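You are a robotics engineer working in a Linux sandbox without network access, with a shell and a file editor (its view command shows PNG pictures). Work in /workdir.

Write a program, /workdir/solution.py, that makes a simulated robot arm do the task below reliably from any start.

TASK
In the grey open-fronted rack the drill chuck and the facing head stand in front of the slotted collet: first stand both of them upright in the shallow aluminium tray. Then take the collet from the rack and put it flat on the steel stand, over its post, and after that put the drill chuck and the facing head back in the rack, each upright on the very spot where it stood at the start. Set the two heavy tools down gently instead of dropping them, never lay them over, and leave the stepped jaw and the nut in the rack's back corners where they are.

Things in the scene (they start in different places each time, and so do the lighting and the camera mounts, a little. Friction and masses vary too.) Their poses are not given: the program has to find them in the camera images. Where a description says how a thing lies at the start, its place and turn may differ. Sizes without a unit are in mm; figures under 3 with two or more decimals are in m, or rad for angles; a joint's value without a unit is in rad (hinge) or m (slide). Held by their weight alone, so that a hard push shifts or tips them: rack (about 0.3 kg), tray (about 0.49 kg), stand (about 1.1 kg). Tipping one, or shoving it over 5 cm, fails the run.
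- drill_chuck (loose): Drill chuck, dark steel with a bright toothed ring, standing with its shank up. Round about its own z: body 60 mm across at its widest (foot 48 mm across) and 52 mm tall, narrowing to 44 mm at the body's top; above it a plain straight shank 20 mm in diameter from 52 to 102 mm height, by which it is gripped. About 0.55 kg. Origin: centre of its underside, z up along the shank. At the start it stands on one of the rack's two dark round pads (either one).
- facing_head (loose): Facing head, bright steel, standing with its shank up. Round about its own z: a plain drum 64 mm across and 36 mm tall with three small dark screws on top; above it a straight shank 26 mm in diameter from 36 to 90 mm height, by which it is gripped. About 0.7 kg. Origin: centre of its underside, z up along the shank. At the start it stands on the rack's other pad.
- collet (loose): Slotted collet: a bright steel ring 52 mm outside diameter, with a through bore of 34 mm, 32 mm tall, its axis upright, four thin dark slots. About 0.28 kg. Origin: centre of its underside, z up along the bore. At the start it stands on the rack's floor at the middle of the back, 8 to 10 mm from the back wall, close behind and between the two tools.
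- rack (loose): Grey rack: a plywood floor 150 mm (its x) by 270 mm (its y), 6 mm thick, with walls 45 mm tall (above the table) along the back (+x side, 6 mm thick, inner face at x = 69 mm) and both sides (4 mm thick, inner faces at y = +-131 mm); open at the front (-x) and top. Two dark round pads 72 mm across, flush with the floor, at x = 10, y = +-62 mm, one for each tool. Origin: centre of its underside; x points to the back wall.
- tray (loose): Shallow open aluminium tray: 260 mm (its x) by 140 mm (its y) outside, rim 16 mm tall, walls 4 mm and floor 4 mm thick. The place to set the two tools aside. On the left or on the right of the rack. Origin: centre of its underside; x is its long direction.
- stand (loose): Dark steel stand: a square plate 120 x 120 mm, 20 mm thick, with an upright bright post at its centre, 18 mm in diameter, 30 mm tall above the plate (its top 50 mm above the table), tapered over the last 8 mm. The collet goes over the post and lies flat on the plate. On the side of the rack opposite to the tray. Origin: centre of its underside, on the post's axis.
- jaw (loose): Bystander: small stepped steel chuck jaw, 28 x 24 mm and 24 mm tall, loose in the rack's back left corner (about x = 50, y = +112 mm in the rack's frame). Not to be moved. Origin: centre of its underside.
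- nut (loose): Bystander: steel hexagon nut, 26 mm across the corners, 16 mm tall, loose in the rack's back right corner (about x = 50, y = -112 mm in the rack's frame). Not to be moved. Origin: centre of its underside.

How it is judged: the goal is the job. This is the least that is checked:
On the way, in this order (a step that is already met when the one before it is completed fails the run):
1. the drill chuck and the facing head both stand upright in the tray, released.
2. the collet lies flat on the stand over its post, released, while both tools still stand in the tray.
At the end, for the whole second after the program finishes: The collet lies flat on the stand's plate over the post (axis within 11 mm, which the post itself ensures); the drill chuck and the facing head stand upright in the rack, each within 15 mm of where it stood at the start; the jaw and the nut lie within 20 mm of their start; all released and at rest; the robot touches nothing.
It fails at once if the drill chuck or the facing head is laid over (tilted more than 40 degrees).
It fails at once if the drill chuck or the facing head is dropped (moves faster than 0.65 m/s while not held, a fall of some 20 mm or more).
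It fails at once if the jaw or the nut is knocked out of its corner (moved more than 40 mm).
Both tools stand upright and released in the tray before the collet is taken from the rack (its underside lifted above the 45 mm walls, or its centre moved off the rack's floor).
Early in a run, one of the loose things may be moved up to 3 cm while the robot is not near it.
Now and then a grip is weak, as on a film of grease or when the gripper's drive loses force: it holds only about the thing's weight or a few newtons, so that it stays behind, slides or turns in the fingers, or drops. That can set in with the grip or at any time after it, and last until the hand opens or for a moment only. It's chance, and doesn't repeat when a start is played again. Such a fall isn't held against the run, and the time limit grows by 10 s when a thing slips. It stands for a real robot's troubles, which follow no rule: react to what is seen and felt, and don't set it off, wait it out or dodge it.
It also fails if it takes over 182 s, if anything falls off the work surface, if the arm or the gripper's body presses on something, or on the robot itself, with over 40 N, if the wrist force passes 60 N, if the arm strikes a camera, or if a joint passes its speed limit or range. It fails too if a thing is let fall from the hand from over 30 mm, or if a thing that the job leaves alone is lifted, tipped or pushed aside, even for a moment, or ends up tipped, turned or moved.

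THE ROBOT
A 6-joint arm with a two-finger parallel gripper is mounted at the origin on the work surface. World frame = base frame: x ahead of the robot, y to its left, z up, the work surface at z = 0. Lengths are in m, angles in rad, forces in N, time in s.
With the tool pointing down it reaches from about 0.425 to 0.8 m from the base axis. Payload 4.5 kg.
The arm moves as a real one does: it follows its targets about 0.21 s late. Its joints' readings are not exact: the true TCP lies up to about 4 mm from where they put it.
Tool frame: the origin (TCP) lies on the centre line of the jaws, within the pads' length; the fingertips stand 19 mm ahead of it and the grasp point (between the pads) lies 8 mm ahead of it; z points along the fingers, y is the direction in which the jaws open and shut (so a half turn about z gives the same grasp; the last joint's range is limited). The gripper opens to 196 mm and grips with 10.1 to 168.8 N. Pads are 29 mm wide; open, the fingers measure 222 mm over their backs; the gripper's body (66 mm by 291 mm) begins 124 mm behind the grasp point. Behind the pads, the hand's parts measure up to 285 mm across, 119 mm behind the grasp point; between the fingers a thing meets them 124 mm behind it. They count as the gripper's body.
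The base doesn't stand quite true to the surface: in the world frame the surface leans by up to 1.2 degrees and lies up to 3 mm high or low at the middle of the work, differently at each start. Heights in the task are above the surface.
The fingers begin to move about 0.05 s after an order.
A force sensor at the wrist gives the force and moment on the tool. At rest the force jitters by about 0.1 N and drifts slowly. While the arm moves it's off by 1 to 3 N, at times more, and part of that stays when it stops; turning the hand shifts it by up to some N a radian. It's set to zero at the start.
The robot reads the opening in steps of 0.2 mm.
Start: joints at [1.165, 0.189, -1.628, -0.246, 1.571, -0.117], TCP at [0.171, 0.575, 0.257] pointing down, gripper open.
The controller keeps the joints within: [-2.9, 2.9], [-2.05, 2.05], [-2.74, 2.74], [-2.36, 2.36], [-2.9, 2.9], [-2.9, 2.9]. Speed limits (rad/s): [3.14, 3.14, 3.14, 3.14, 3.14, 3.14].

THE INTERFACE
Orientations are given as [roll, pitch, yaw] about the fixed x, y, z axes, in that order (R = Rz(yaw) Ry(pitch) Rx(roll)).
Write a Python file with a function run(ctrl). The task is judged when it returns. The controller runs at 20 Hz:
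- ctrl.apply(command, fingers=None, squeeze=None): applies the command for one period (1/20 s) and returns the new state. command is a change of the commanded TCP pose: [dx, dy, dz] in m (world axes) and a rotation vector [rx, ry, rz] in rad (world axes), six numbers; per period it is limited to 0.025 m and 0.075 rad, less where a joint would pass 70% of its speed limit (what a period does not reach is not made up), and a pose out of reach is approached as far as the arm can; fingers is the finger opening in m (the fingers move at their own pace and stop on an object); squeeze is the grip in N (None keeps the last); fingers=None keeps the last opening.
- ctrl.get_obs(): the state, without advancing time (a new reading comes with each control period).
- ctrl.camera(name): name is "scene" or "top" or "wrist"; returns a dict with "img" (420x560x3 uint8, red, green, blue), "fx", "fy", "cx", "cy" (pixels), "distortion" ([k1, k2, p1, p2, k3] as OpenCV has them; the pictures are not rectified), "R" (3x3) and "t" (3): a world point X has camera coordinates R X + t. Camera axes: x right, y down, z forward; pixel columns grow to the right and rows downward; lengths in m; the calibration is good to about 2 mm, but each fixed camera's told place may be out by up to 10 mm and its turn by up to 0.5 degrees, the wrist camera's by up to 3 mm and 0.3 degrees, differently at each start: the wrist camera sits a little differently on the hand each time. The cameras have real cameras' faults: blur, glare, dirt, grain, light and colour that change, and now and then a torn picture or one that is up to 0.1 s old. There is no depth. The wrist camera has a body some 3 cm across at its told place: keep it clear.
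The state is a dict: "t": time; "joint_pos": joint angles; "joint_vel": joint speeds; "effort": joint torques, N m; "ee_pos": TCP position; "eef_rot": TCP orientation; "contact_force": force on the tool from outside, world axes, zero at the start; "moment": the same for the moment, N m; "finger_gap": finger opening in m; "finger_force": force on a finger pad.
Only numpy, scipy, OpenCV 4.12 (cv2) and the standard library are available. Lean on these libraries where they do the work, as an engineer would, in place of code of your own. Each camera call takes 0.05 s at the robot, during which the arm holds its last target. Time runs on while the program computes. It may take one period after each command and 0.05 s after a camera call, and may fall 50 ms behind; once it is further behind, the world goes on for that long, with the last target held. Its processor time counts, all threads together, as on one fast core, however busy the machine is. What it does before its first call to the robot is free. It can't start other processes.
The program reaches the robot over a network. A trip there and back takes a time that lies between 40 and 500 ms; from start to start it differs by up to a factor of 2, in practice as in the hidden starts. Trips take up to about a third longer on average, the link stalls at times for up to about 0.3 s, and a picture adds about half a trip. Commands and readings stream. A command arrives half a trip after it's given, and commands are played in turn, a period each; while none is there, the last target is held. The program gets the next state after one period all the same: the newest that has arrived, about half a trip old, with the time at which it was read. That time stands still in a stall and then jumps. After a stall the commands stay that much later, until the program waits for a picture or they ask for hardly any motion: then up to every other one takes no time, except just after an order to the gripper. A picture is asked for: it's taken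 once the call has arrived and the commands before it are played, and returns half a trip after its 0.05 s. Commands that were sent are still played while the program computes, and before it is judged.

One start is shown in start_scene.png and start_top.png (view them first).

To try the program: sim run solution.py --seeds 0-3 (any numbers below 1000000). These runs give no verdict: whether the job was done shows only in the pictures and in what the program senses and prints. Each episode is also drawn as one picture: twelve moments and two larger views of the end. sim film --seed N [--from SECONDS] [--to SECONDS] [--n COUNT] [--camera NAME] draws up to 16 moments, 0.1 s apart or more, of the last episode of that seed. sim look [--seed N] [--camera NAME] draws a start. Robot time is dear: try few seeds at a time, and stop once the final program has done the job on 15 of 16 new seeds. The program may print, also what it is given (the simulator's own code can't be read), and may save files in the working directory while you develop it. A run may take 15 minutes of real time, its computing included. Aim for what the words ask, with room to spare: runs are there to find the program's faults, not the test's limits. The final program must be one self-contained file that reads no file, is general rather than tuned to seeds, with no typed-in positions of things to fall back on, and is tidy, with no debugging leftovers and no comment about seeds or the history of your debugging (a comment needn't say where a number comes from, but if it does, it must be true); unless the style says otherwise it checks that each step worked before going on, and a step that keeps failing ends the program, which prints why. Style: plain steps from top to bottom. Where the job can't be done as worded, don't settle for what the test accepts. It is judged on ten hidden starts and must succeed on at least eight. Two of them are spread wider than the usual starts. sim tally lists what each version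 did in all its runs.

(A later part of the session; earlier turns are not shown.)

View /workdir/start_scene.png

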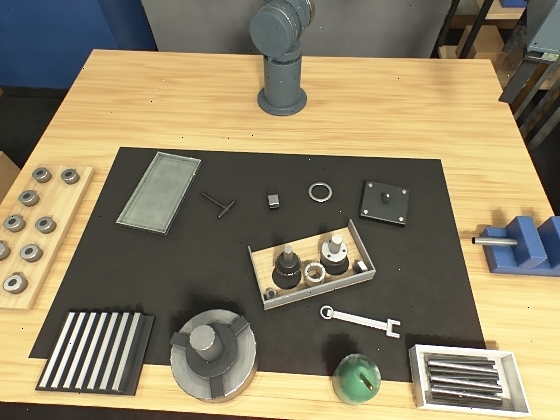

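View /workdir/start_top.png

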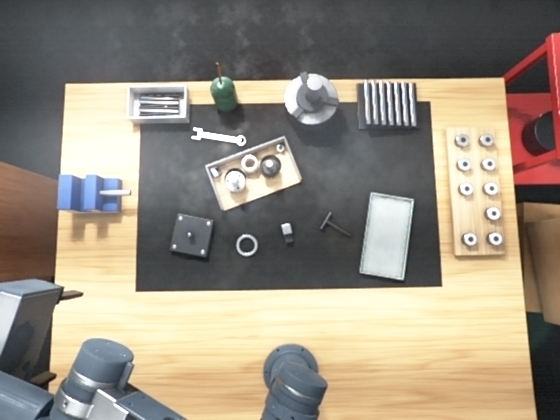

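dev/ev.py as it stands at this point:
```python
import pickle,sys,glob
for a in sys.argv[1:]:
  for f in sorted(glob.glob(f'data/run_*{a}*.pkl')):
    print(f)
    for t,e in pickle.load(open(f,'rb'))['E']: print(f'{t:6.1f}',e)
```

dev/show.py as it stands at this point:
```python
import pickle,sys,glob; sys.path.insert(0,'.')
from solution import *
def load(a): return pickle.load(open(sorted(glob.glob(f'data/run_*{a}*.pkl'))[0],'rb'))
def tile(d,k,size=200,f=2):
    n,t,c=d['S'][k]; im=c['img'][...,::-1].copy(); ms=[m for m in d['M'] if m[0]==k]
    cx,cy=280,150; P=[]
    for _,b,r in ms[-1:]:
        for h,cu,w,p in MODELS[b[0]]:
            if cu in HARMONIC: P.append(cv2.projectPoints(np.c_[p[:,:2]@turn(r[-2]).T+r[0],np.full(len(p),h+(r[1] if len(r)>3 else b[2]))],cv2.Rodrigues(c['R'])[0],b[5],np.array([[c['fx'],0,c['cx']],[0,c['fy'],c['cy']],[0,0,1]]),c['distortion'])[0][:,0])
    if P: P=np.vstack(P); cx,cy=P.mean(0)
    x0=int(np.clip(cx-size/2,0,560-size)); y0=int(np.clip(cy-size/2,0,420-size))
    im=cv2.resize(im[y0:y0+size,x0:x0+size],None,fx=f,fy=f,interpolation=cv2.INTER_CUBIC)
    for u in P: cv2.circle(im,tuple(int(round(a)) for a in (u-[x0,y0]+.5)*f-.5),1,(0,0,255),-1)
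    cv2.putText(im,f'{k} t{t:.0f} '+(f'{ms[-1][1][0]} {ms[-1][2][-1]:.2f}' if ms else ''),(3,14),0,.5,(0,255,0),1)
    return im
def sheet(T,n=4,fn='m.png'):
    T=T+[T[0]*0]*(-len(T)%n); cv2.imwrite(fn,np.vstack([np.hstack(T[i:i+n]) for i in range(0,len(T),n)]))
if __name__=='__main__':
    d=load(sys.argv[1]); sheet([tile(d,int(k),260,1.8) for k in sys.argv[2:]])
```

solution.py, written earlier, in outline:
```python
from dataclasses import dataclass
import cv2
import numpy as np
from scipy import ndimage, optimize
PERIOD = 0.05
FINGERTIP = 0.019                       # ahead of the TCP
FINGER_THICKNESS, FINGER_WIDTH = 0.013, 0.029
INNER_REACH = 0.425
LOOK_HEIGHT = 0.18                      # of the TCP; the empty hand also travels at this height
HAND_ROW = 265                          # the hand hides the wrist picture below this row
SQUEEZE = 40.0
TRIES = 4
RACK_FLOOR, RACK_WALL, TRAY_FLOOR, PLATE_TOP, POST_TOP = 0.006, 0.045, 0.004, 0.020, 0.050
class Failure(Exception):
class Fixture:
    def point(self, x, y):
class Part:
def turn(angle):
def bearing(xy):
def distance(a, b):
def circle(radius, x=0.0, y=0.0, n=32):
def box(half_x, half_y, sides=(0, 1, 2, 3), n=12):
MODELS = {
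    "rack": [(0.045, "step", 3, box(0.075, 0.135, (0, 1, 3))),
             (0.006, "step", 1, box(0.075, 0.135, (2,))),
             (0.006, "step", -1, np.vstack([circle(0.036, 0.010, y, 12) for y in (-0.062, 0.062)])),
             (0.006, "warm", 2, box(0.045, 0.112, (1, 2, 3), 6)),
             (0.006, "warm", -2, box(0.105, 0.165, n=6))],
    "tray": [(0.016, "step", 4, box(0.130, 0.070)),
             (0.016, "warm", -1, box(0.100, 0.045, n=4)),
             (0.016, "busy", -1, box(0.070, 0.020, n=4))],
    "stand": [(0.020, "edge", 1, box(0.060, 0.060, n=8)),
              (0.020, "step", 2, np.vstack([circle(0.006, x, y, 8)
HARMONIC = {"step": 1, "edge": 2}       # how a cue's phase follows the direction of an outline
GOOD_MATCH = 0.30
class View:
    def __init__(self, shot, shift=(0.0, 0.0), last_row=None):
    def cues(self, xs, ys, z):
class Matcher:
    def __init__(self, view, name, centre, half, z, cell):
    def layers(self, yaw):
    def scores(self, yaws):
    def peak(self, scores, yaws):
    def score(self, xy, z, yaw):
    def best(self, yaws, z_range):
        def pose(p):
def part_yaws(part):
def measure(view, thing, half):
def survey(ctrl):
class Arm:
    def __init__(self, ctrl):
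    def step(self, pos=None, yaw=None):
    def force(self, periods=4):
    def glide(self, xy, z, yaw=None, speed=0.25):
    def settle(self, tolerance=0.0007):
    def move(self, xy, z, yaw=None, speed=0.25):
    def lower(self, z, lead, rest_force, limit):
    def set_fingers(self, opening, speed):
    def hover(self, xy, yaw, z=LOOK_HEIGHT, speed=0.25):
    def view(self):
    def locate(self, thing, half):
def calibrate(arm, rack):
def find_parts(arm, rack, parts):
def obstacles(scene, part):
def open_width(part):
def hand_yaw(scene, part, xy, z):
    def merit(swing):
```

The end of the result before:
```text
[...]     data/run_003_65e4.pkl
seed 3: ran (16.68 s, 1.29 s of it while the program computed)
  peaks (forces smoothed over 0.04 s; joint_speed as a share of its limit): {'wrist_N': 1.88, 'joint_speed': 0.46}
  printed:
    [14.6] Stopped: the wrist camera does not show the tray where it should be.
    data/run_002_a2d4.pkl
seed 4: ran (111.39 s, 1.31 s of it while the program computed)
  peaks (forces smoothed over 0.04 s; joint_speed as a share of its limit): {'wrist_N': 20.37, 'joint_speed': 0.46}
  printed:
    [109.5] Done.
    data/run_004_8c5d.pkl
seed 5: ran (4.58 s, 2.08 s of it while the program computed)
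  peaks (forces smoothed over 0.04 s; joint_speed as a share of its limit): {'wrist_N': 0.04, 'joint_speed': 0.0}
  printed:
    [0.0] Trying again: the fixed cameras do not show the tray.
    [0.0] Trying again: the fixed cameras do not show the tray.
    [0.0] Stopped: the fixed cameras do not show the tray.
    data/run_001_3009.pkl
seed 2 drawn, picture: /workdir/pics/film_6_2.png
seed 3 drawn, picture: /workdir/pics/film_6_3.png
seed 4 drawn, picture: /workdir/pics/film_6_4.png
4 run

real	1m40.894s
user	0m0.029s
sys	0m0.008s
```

```bash
cd /workdir; python3 dev/ev.py 002 003 004 | cut -c1-260; python3 - <<'E'
import sys; sys.path.insert(0,'dev')
from show import *
T=[]
for a,k in(('002',13),('003',13),('001',1),('001',2)):
    d=load(a); T.append(d['S'][k][2]['img'][...,::-1])
sheet(T,2)
E
```

View /workdir/m.png

View /workdir/pics/film_6_4.png

```text
data/run_002_a2d4.pkl
   0.0 > survey 
   0.0 = [Fixture(name='rack', xy=array([ 0.626, -0.112]), yaw=np.float64(-0.3141592653589793), z=0.0), Fixture(name='tray', xy=array([ 0.406, -0.412]), yaw=np.float64(-0.17453292519943295), z=0.0), Fixture(name='stand', xy=array([0.526, 0.378]), yaw=np.float6
   0.0 > calibrate  rack
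   6.5 measure 3 rack [ 0.6211 -0.1027] d [-4.8604  9.347 ] z -4.3 yaw -0.331 score 0.58
   6.5 measure 4 rack [ 0.6212 -0.1026] d [-4.8378  9.3518] z -4.3 yaw -0.331 score 0.58
   9.7 measure 5 rack [ 0.62   -0.1007] d [-1.1071  1.9397] z -4.2 yaw -0.329 score 0.61
   9.7 measure 6 rack [ 0.6201 -0.1007] d [-1.0965  1.9084] z -4.1 yaw -0.329 score 0.61
  11.7 measure 7 rack [ 0.6201 -0.1019] d [ 0.0408 -1.1251] z -4.4 yaw -0.329 score 0.66
  11.7 measure 8 rack [ 0.6201 -0.1018] d [ 0.0176 -1.1198] z -4.5 yaw -0.329 score 0.66
  11.7 camera_error [0.9564 0.756 ]
  11.7 > find_parts  rack 
  11.7 [('facing head', array([ 0.6331, -0.0378])), ('drill chuck', array([ 0.5971, -0.1674])), ('collet', array([ 0.6535, -0.1146]))]
  14.6 measure 13 tray [ 0.3901 -0.4046] d [-15.891   7.354] z -2.8 yaw -0.140 score 0.27
  14.6 measure 14 tray [ 0.3828 -0.4032] d [-23.1921   8.8268] z -1.6 yaw -0.142 score 0.26
  14.6 measure 15 tray [ 0.3829 -0.4032] d [-23.1448   8.8391] z -1.8 yaw -0.142 score 0.26
  14.6 measure 16 tray [ 0.3828 -0.4033] d [-23.1792   8.7361] z -1.7 yaw -0.143 score 0.26
  14.6 measure 17 tray [ 0.3828 -0.4033] d [-23.1875   8.7413] z -1.8 yaw -0.143 score 0.26
  14.6 Stopped: the wrist camera does not show the tray where it should be.
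data/run_003_65e4.pkl
   0.0 > survey 
   0.0 = [Fixture(name='rack', xy=array([ 0.594, -0.096]), yaw=np.float64(-0.5934119456780721), z=0.0), Fixture(name='tray', xy=array([ 0.474, -0.348]), yaw=np.float64(-0.17453292519943295), z=0.0), Fixture(name='stand', xy=array([0.481, 0.303]), yaw=np.float6
   0.0 > calibrate  rack
   5.5 measure 3 rack [ 0.5831 -0.0974] d [-10.8848  -1.3937] z -7.3 yaw -0.595 score 0.53
   5.5 measure 4 rack [ 0.5831 -0.0974] d [-10.9014  -1.3708] z -7.3 yaw -0.596 score 0.53
   8.8 measure 5 rack [ 0.5794 -0.0922] d [-3.7433  5.1828] z -7.1 yaw -0.597 score 0.57
   8.8 measure 6 rack [ 0.5794 -0.0922] d [-3.701   5.1948] z -7.1 yaw -0.598 score 0.56
  11.0 measure 7 rack [ 0.5793 -0.096 ] d [-0.0762 -3.7993] z -6.6 yaw -0.596 score 0.60
  11.0 measure 8 rack [ 0.5793 -0.0959] d [-0.0994 -3.7522] z -6.6 yaw -0.596 score 0.60
  11.0 camera_error [2.6033 2.5451]
  11.0 > find_parts  rack 
  11.0 [('facing head', array([ 0.5573, -0.1527])), ('drill chuck', array([ 0.6209, -0.0435])), ('collet', array([ 0.5537, -0.0771]))]
  14.3 measure 13 tray [ 0.4677 -0.3495] d [-6.303  -1.4523] z -0.0 yaw -0.183 score 0.25
  14.3 measure 14 tray [ 0.4678 -0.3495] d [-6.1934 -1.4919] z 0.0 yaw -0.183 score 0.25
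  14.3 measure 15 tray [ 0.4678 -0.3495] d [-6.2027 -1.4932] z 0.3 yaw -0.184 score 0.25
  14.3 measure 16 tray [ 0.4678 -0.3495] d [-6.2046 -1.4648] z 0.1 yaw -0.184 score 0.25
  14.3 measure 17 tray [ 0.4675 -0.3493] d [-6.5051 -1.2733] z -0.9 yaw -0.182 score 0.25
  14.3 Stopped: the wrist camera does not show the tray where it should be.
data/run_004_8c5d.pkl
   0.0 > survey 
   0.0 = [Fixture(name='rack', xy=array([0.602, 0.116]), yaw=np.float64(-0.10471975511965978), z=0.0), Fixture(name='tray', xy=array([ 0.478, -0.356]), yaw=np.float64(-0.10471975511965978), z=0.0), Fixture(name='stand', xy=array([0.493, 0.429]), yaw=np.float64
   0.0 > calibrate  rack
   6.1 measure 3 rack [0.609  0.1164] d [6.9887 0.4341] z -4.5 yaw -0.081 score 0.48
   6.1 measure 4 rack [0.609  0.1164] d [7.0426 0.4193] z -4.6 yaw -0.080 score 0.48
   9.4 measure 5 rack [0.6073 0.1165] d [-1.725   0.0937] z -5.0 yaw -0.083 score 0.57
   9.4 measure 6 rack [0.6073 0.1166] d [-1.6943  0.1347] z -5.2 yaw -0.083 score 0.57
  11.5 measure 7 rack [0.6079 0.116 ] d [ 0.64   -0.5059] z -5.2 yaw -0.081 score 0.58
  11.5 measure 8 rack [0.6079 0.1161] d [ 0.6313 -0.488 ] z -5.2 yaw -0.080 score 0.58
  11.5 camera_error [0.2772 0.9055]
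  11.5 > find_parts  rack 
  11.5 [('facing head', array([0.6166, 0.0521])), ('drill chuck', array([0.595 , 0.1925])), ('collet', array([0.5926, 0.1145]))]
  14.9 measure 13 tray [ 0.4779 -0.34  ] d [-0.0917 16.0468] z -2.3 yaw -0.129 score 0.59
  14.9 measure 14 tray [ 0.478  -0.3401] d [-0.0037 15.8874] z -2.0 yaw -0.129 score 0.59
  14.9 > transfer   facing head   
  17.3 measure 15 facing head [0.6165 0.0522] d [-0.0095  0.0894] z 0.8 yaw 1.147 score 0.57
  17.3 measure 16 facing head [0.6165 0.0522] d [-0.007   0.0934] z 0.8 yaw 1.147 score 0.57
  17.3 > hand_yaw  facing head  
  17.3 = 0.08450705642431278
  17.3 > pick  facing head 
  22.0 inhand0 17
  22.0 z [0.6166 0.0521 0.0738] [ 0.236   0.7346 -0.2271] 0.025272 0.073
  22.0 > carry_height  facing head 
  22.0 = 0.06476346025991288
  23.1 > hand_yaw  facing head  
  23.1 = -0.6663625899012192
  26.1 > set_down  facing head  
  26.1 inhand 18
  30.2 z [ 0.4238 -0.3334  0.0759] [-0.37    2.1889  0.1656] 0.025272 None
  30.2 > let_go  facing head
  32.8 measure 19 facing head [ 0.4247 -0.3334] d [ 1.241  -0.4229] z 2.0 yaw 0.399 score 0.64
  32.8 measure 20 facing head [ 0.4246 -0.3334] d [ 1.2295 -0.4302] z 2.0 yaw 0.399 score 0.64
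  32.8 > transfer   drill chuck   
  35.5 measure 21 drill chuck [0.5942 0.1928] d [-0.7818  0.2164] z 0.8 yaw -0.010 score 0.60
  35.5 measure 22 drill chuck [0.5942 0.1927] d [-0.7457  0.2056] z 0.8 yaw -0.011 score 0.60
  35.5 > hand_yaw  drill chuck  
  35.5 = 0.3136762536003526
  35.5 > pick  drill chuck 
  40.3 inhand0 23
  40.3 z [0.5943 0.1925 0.0858] [ 0.2587 -0.3617 -0.0913] 0.019188 0.085
  40.3 > carry_height  drill chuck 
  40.3 = 0.06476346025991288
  41.3 > hand_yaw  drill chuck  
  41.3 = -0.5776884289160169
  44.9 > set_down  drill chuck  
  44.9 inhand 24
  49.4 z [ 0.533  -0.3475  0.0865] [-0.4856  1.9433  0.4965] 0.019188 None
  49.4 > let_go  drill chuck
  51.9 measure 25 drill chuck [ 0.534  -0.3471] d [1.5028 0.0616] z 2.0 yaw 0.035 score 0.56
  51.9 measure 26 drill chuck [ 0.534  -0.3471] d [1.504 0.006] z 2.0 yaw 0.035 score 0.55
  55.3 measure 27 stand [0.4937 0.4314] d [0.677  2.4172] z -19.6 yaw -0.024 score 0.80
  55.3 measure 28 stand [0.4937 0.4314] d [0.7111 2.4072] z -19.5 yaw -0.025 score 0.79
  55.3 > transfer   collet   
  57.4 measure 29 collet [0.5914 0.1171] d [-1.1239  2.587 ] z 0.8 yaw -0.027 score 0.61
  57.4 measure 30 collet [0.5924 0.1142] d [-0.1232 -0.3201] z 0.8 yaw -0.002 score 0.60
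  57.4 measure 31 collet [0.5923 0.1143] d [-0.2546 -0.2541] z 0.8 yaw -0.009 score 0.59
  57.4 > hand_yaw  collet  
  57.4 = 0.19052892157994733
  57.4 > pick  collet 
  62.5 inhand0 32
  62.5 z [0.5923 0.1143 0.0317] [ 0.2857 -0.4058  0.1444] 0.050544 0.031
  62.5 > carry_height  collet 
  62.5 = 0.06476346025991288
  63.5 > hand_yaw  collet  
  63.5 = 0.7181756188787745
  66.0 > set_down  collet  
  66.0 inhand 33
  68.6 z [0.4948 0.4324 0.0456] [-2.2112 -1.8253 14.7533] 0.050544 None
  68.6 > let_go  collet
  71.4 measure 34 collet [0.4959 0.4343] d [2.1744 2.9126] z 0.5 yaw 0.030 score 0.87
  71.4 measure 35 collet [0.4958 0.4343] d [2.0923 2.9098] z 0.5 yaw 0.026 score 0.87
  71.4 > transfer   drill chuck   
  74.9 measure 36 drill chuck [ 0.534  -0.3469] d [0.0096 0.1366] z 2.0 yaw 0.026 score 0.55
  74.9 measure 37 drill chuck [ 0.534 -0.347] d [-0.0002  0.1057] z 2.0 yaw 0.005 score 0.54
  74.9 > hand_yaw  drill chuck  
  74.9 = -0.5761913128168921
  74.9 > pick  drill chuck 
  79.6 inhand0 38
  79.6 z [ 0.5339 -0.3472  0.087 ] [ 0.8628  0.7029 -0.027 ] 0.019188 0.085
  79.6 > carry_height  drill chuck 
  79.6 = 0.06476346025991288
  80.7 > hand_yaw  drill chuck  
  80.7 = 0.3129784146198171
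  84.2 > set_down  drill chuck  
  84.2 inhand 39
  88.5 z [0.5955 0.1926 0.0865] [-1.3588 -0.2597  0.7797] 0.019188 None
  88.5 > let_go  drill chuck
  91.0 measure 40 drill chuck [0.5953 0.1925] d [ 0.3406 -0.0052] z 0.8 yaw -0.026 score 0.61
  91.0 measure 41 drill chuck [0.5952 0.1925] d [ 0.2251 -0.0009] z 0.8 yaw -0.017 score 0.62
  91.0 > transfer   facing head   
  93.7 measure 42 facing head [ 0.4246 -0.3334] d [-0.0452  0.002 ] z 2.0 yaw 0.384 score 0.62
  93.7 measure 43 facing head [ 0.4246 -0.3332] d [-0.0197  0.1314] z 2.0 yaw 0.384 score 0.62
  93.7 > hand_yaw  facing head  
  93.7 = -0.6655092655904664
  93.7 > pick  facing head 
  98.5 inhand0 44
  98.5 z [ 0.4245 -0.3335  0.075 ] [ 1.0848  1.161  -0.1154] 0.025272 0.073
  98.5 > carry_height  facing head 
  98.5 = 0.06476346025991288
  99.5 > hand_yaw  facing head  
  99.5 = 0.0843587355363197
 102.5 > set_down  facing head  
 102.5 inhand 45
 107.0 z [0.617  0.0521 0.073 ] [-1.6365  0.11   -0.2231] 0.025272 None
 107.0 > let_go  facing head
 109.5 measure 46 facing head [0.6175 0.0526] d [0.9567 0.4642] z 0.8 yaw 1.145 score 0.62
 109.5 measure 47 facing head [0.6175 0.0526] d [0.9467 0.4707] z 0.8 yaw 1.145 score 0.61
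 109.5 Done.
```

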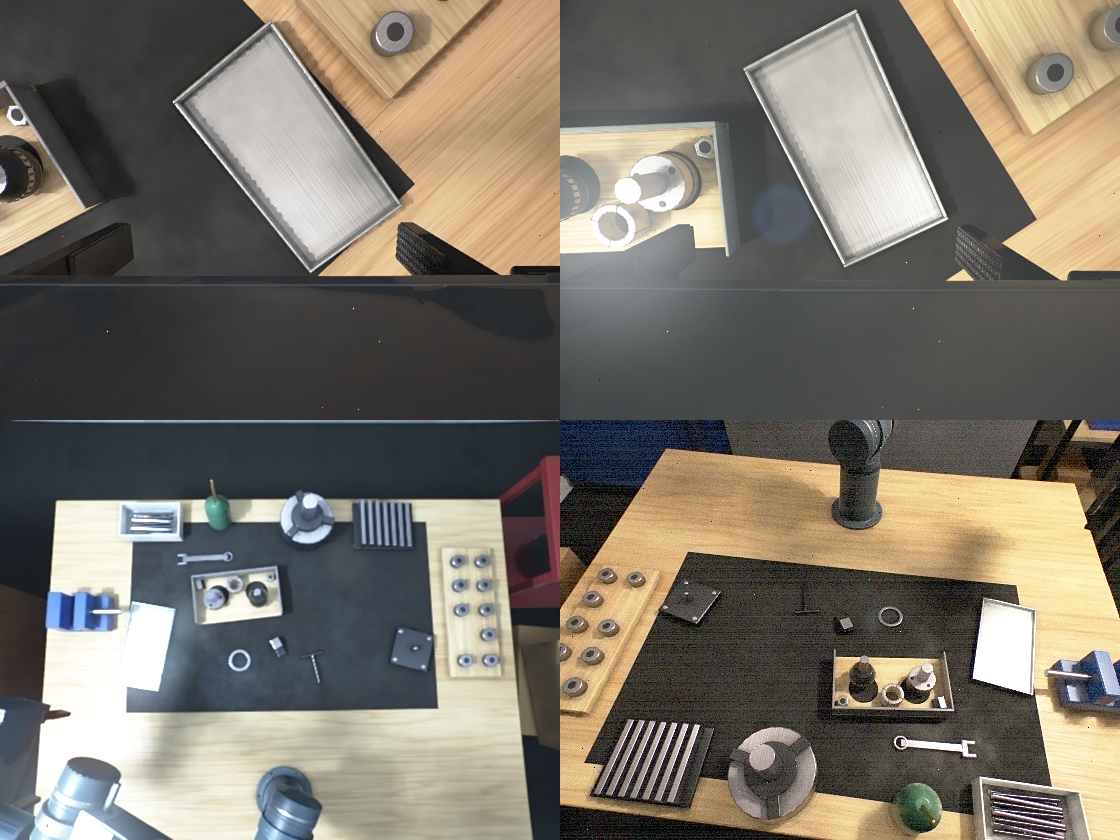

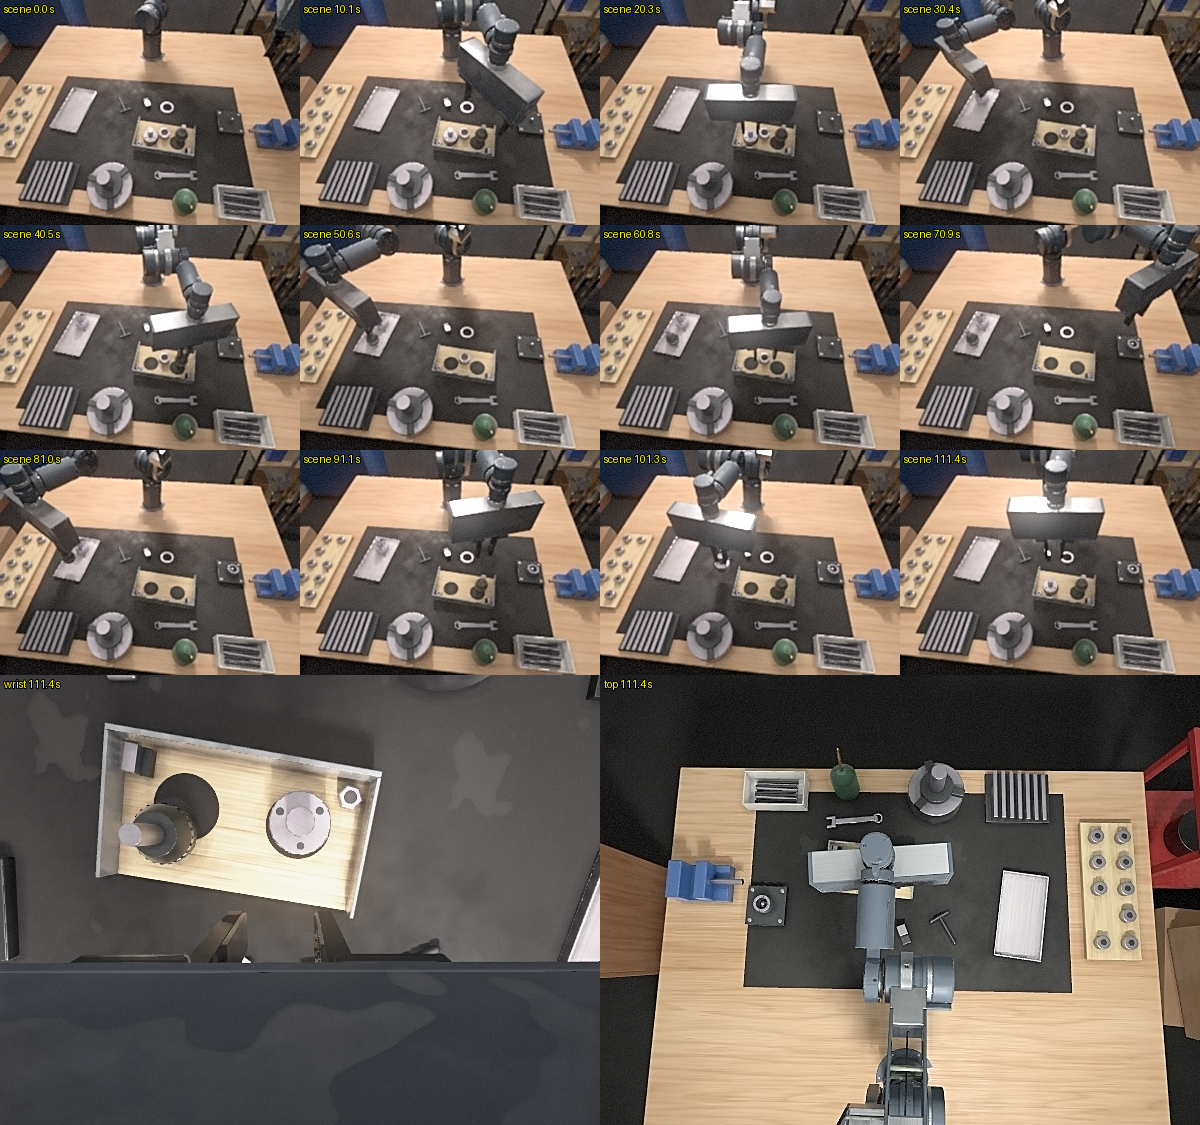

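```bash
cd /workdir; python3 - <<'E'
import sys; sys.path.insert(0,'dev')
from show import *
import solution as S
d=load('004')
sheet([tile(d,k,260,1.8) for k in (27,29,30,34)]+[cv2.resize(d['S'][k][2]['img'][60:320,140:400,::-1],None,fx=1.8,fy=1.8) for k in(17,18,23,24,32,33,38,39)])
k,b,r=[m for m in d['M'] if m[0]==27][0]
v=View(d['S'][k][2],last_row=265); v.t=b[5]
def go(n,m):
    S.MODELS['stand']=m; print(n,Matcher(v,'stand',r[0],.01,-.005,.0007).best(np.radians([-2,-1,0]),.04))
go('plate',[(0.02,'edge',1,box(.06,.06))])
for a in(.046,.047):
  for rr in(.005,.0055,.006,.0065): go((a,rr),[(0.02,'step',1,np.vstack([circle(rr,x,y,12) for x in(-a,a) for y in(-a,a)]))])
for k in(21,25,40):
  k,b,r=[m for m in d['M'] if m[0]==k][0]
  v=View(d['S'][k][2],last_row=265); v.t=b[5]
  for z in(.052,.025):
    out=[]
    for rr in np.arange(.016,.034,.001):
        S.MODELS['stand']=[(z,'edge',1,circle(rr))]; out.append(f"{rr*1000:.0f}:{Matcher(v,'stand',r[0],.01,r[1],.001).score(r[0],r[1],0):.2f}")
    print(z,*out)
E
```

View /workdir/m.png

```text
plate (array([0.4936275 , 0.43452866]), np.float64(-0.002362007480782985), np.float64(-0.02151276749270804), np.float64(0.576230525970459))
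(0.046, 0.005) (array([0.49288628, 0.43130681]), np.float64(-0.0036359976114054256), np.float64(-0.02268196910347927), np.float64(0.6542526483535767))
(0.046, 0.0055) (array([0.49363492, 0.43168523]), np.float64(-0.0043905427773988865), np.float64(-0.022294942248364664), np.float64(0.8656012415885925))
(0.046, 0.006) (array([0.49367525, 0.43164223]), np.float64(-0.0045486045432123045), np.float64(-0.021769218868152904), np.float64(0.9048215746879578))
(0.046, 0.0065) (array([0.49371148, 0.43193793]), np.float64(-0.006222377069642685), np.float64(-0.02206167117221555), np.float64(0.7352378368377686))
(0.047, 0.005) (array([0.49274755, 0.4313545 ]), np.float64(-0.011733920790218573), np.float64(-0.02282472756136937), np.float64(0.6145338416099548))
(0.047, 0.0055) (array([0.49369487, 0.43169181]), np.float64(-0.012614720797814515), np.float64(-0.02224983391688997), np.float64(0.8252909183502197))
(0.047, 0.006) (array([0.49370951, 0.43172038]), np.float64(-0.012850884451116307), np.float64(-0.021784953653752832), np.float64(0.9184018969535828))
(0.047, 0.0065) (array([0.4937145 , 0.43190007]), np.float64(-0.014330502825906682), np.float64(-0.02288099224322544), np.float64(0.7965394258499146))
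0.052 16:0.01 17:0.01 18:0.00 19:0.02 20:0.10 21:0.16 22:0.27 23:0.45 24:0.42 25:0.41 26:0.33 27:0.32 28:0.38 29:0.26 30:0.22 31:0.13 32:0.03 33:0.04
0.025 16:0.03 17:0.02 18:0.01 19:0.00 20:0.00 21:0.05 22:0.14 23:0.18 24:0.34 25:0.44 26:0.39 27:0.41 28:0.34 29:0.32 30:0.36 31:0.26 32:0.22 33:0.15
0.052 16:0.00 17:-0.00 18:-0.00 19:0.02 20:0.13 21:0.24 22:0.27 23:0.36 24:0.45 25:0.42 26:0.34 27:0.23 28:0.29 29:0.35 30:0.22 31:0.13 32:0.11 33:0.12
0.025 16:0.01 17:0.00 18:0.00 19:-0.00 20:0.00 21:0.06 22:0.18 23:0.24 24:0.26 25:0.39 26:0.43 27:0.43 28:0.36 29:0.22 30:0.24 31:0.33 32:0.23 33:0.15
0.052 16:0.01 17:0.00 18:-0.00 19:0.02 20:0.11 21:0.18 22:0.29 23:0.43 24:0.41 25:0.38 26:0.34 27:0.34 28:0.35 29:0.22 30:0.18 31:0.16 32:0.09 33:0.07
0.025 16:0.03 17:0.02 18:0.00 19:-0.00 20:0.00 21:0.05 22:0.14 23:0.22 24:0.33 25:0.43 26:0.37 27:0.39 28:0.34 29:0.33 30:0.35 31:0.26 32:0.18 33:0.16
```

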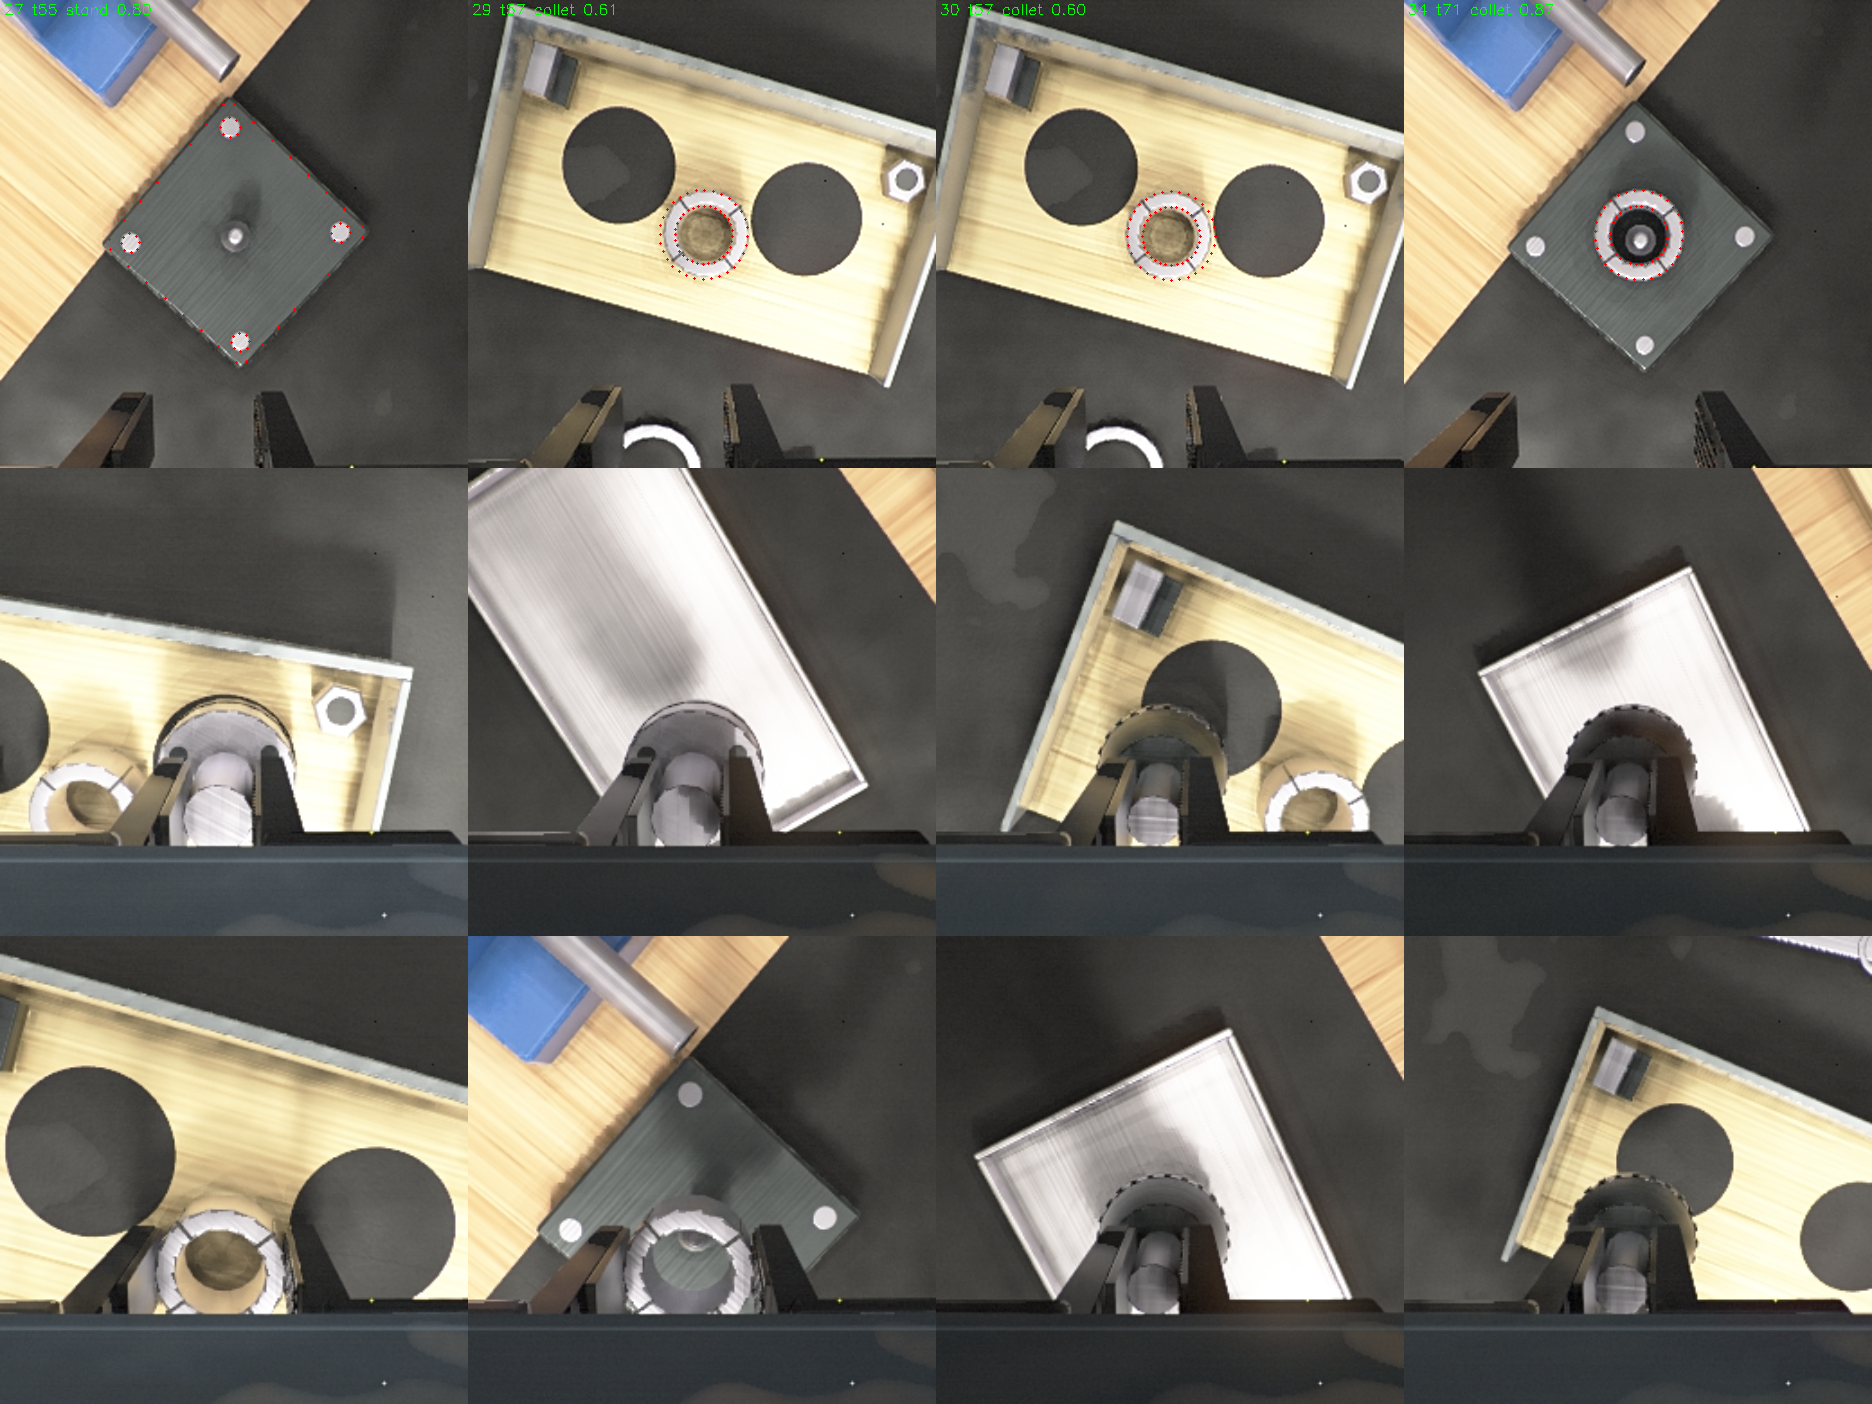

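```bash
cd /workdir; python3 - <<'E'
import sys; sys.path.insert(0,'dev')
from show import *
import solution as S
d=load('004')
for k,xy in((30,(.5920,.1156)),(34,(.4959,.4343))):
  k,b,r=[m for m in d['M'] if m[0]==k][0]
  v=View(d['S'][k][2],last_row=265); v.t=b[5]
  z=r[1] if k==30 else .0146
  for sg,R in((1,np.arange(.0235,.0275,.0005)),(-1,np.arange(.015,.019,.0005))):
    for rr in R:
        S.MODELS['stand']=[(.032,'step',sg,circle(rr))]; x=Matcher(v,'stand',xy,.006,z,.0007).best([0],0); print(k,f'{rr*1000:.1f}',np.round(x[0]*1000,1),f'{x[3]:.2f}')
E
```

```text
30 23.5 [591.9 115.5] 0.47
30 24.0 [592.4 115.8] 0.67
30 24.5 [592.5 115.7] 0.68
30 25.0 [592.7 115.4] 0.49
30 25.5 [592.9 114.1] 0.43
30 26.0 [593.4 114.1] 0.38
30 26.5 [591.8 118.3] 0.31
30 27.0 [592.2 119.2] 0.27
30 15.0 [592.  115.7] 0.58
30 15.5 [592.1 116. ] 0.70
30 16.0 [592.  116.3] 0.70
30 16.5 [591.  116.5] 0.73
30 17.0 [591.4 116.9] 0.68
30 17.5 [592.  115.6] 0.67
30 18.0 [592.1 115.7] 0.63
30 18.5 [592.2 115.6] 0.48
34 23.5 [494.7 432.5] 0.50
34 24.0 [495.  433.3] 0.58
34 24.5 [495.7 434.1] 0.79
34 25.0 [495.8 434.2] 0.85
34 25.5 [495.9 434.2] 0.82
34 26.0 [496.1 434. ] 0.60
34 26.5 [495.6 433. ] 0.38
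34 27.0 [495.1 431.9] 0.32
34 15.0 [495.3 433.7] 0.63
34 15.5 [495.1 433.9] 0.69
34 16.0 [494.6 434.2] 0.68
34 16.5 [496.2 434.7] 0.72
34 17.0 [496.3 434.2] 0.75
34 17.5 [495.9 434.1] 0.74
34 18.0 [495.5 433.9] 0.63
34 18.5 [494.9 433.3] 0.46
```

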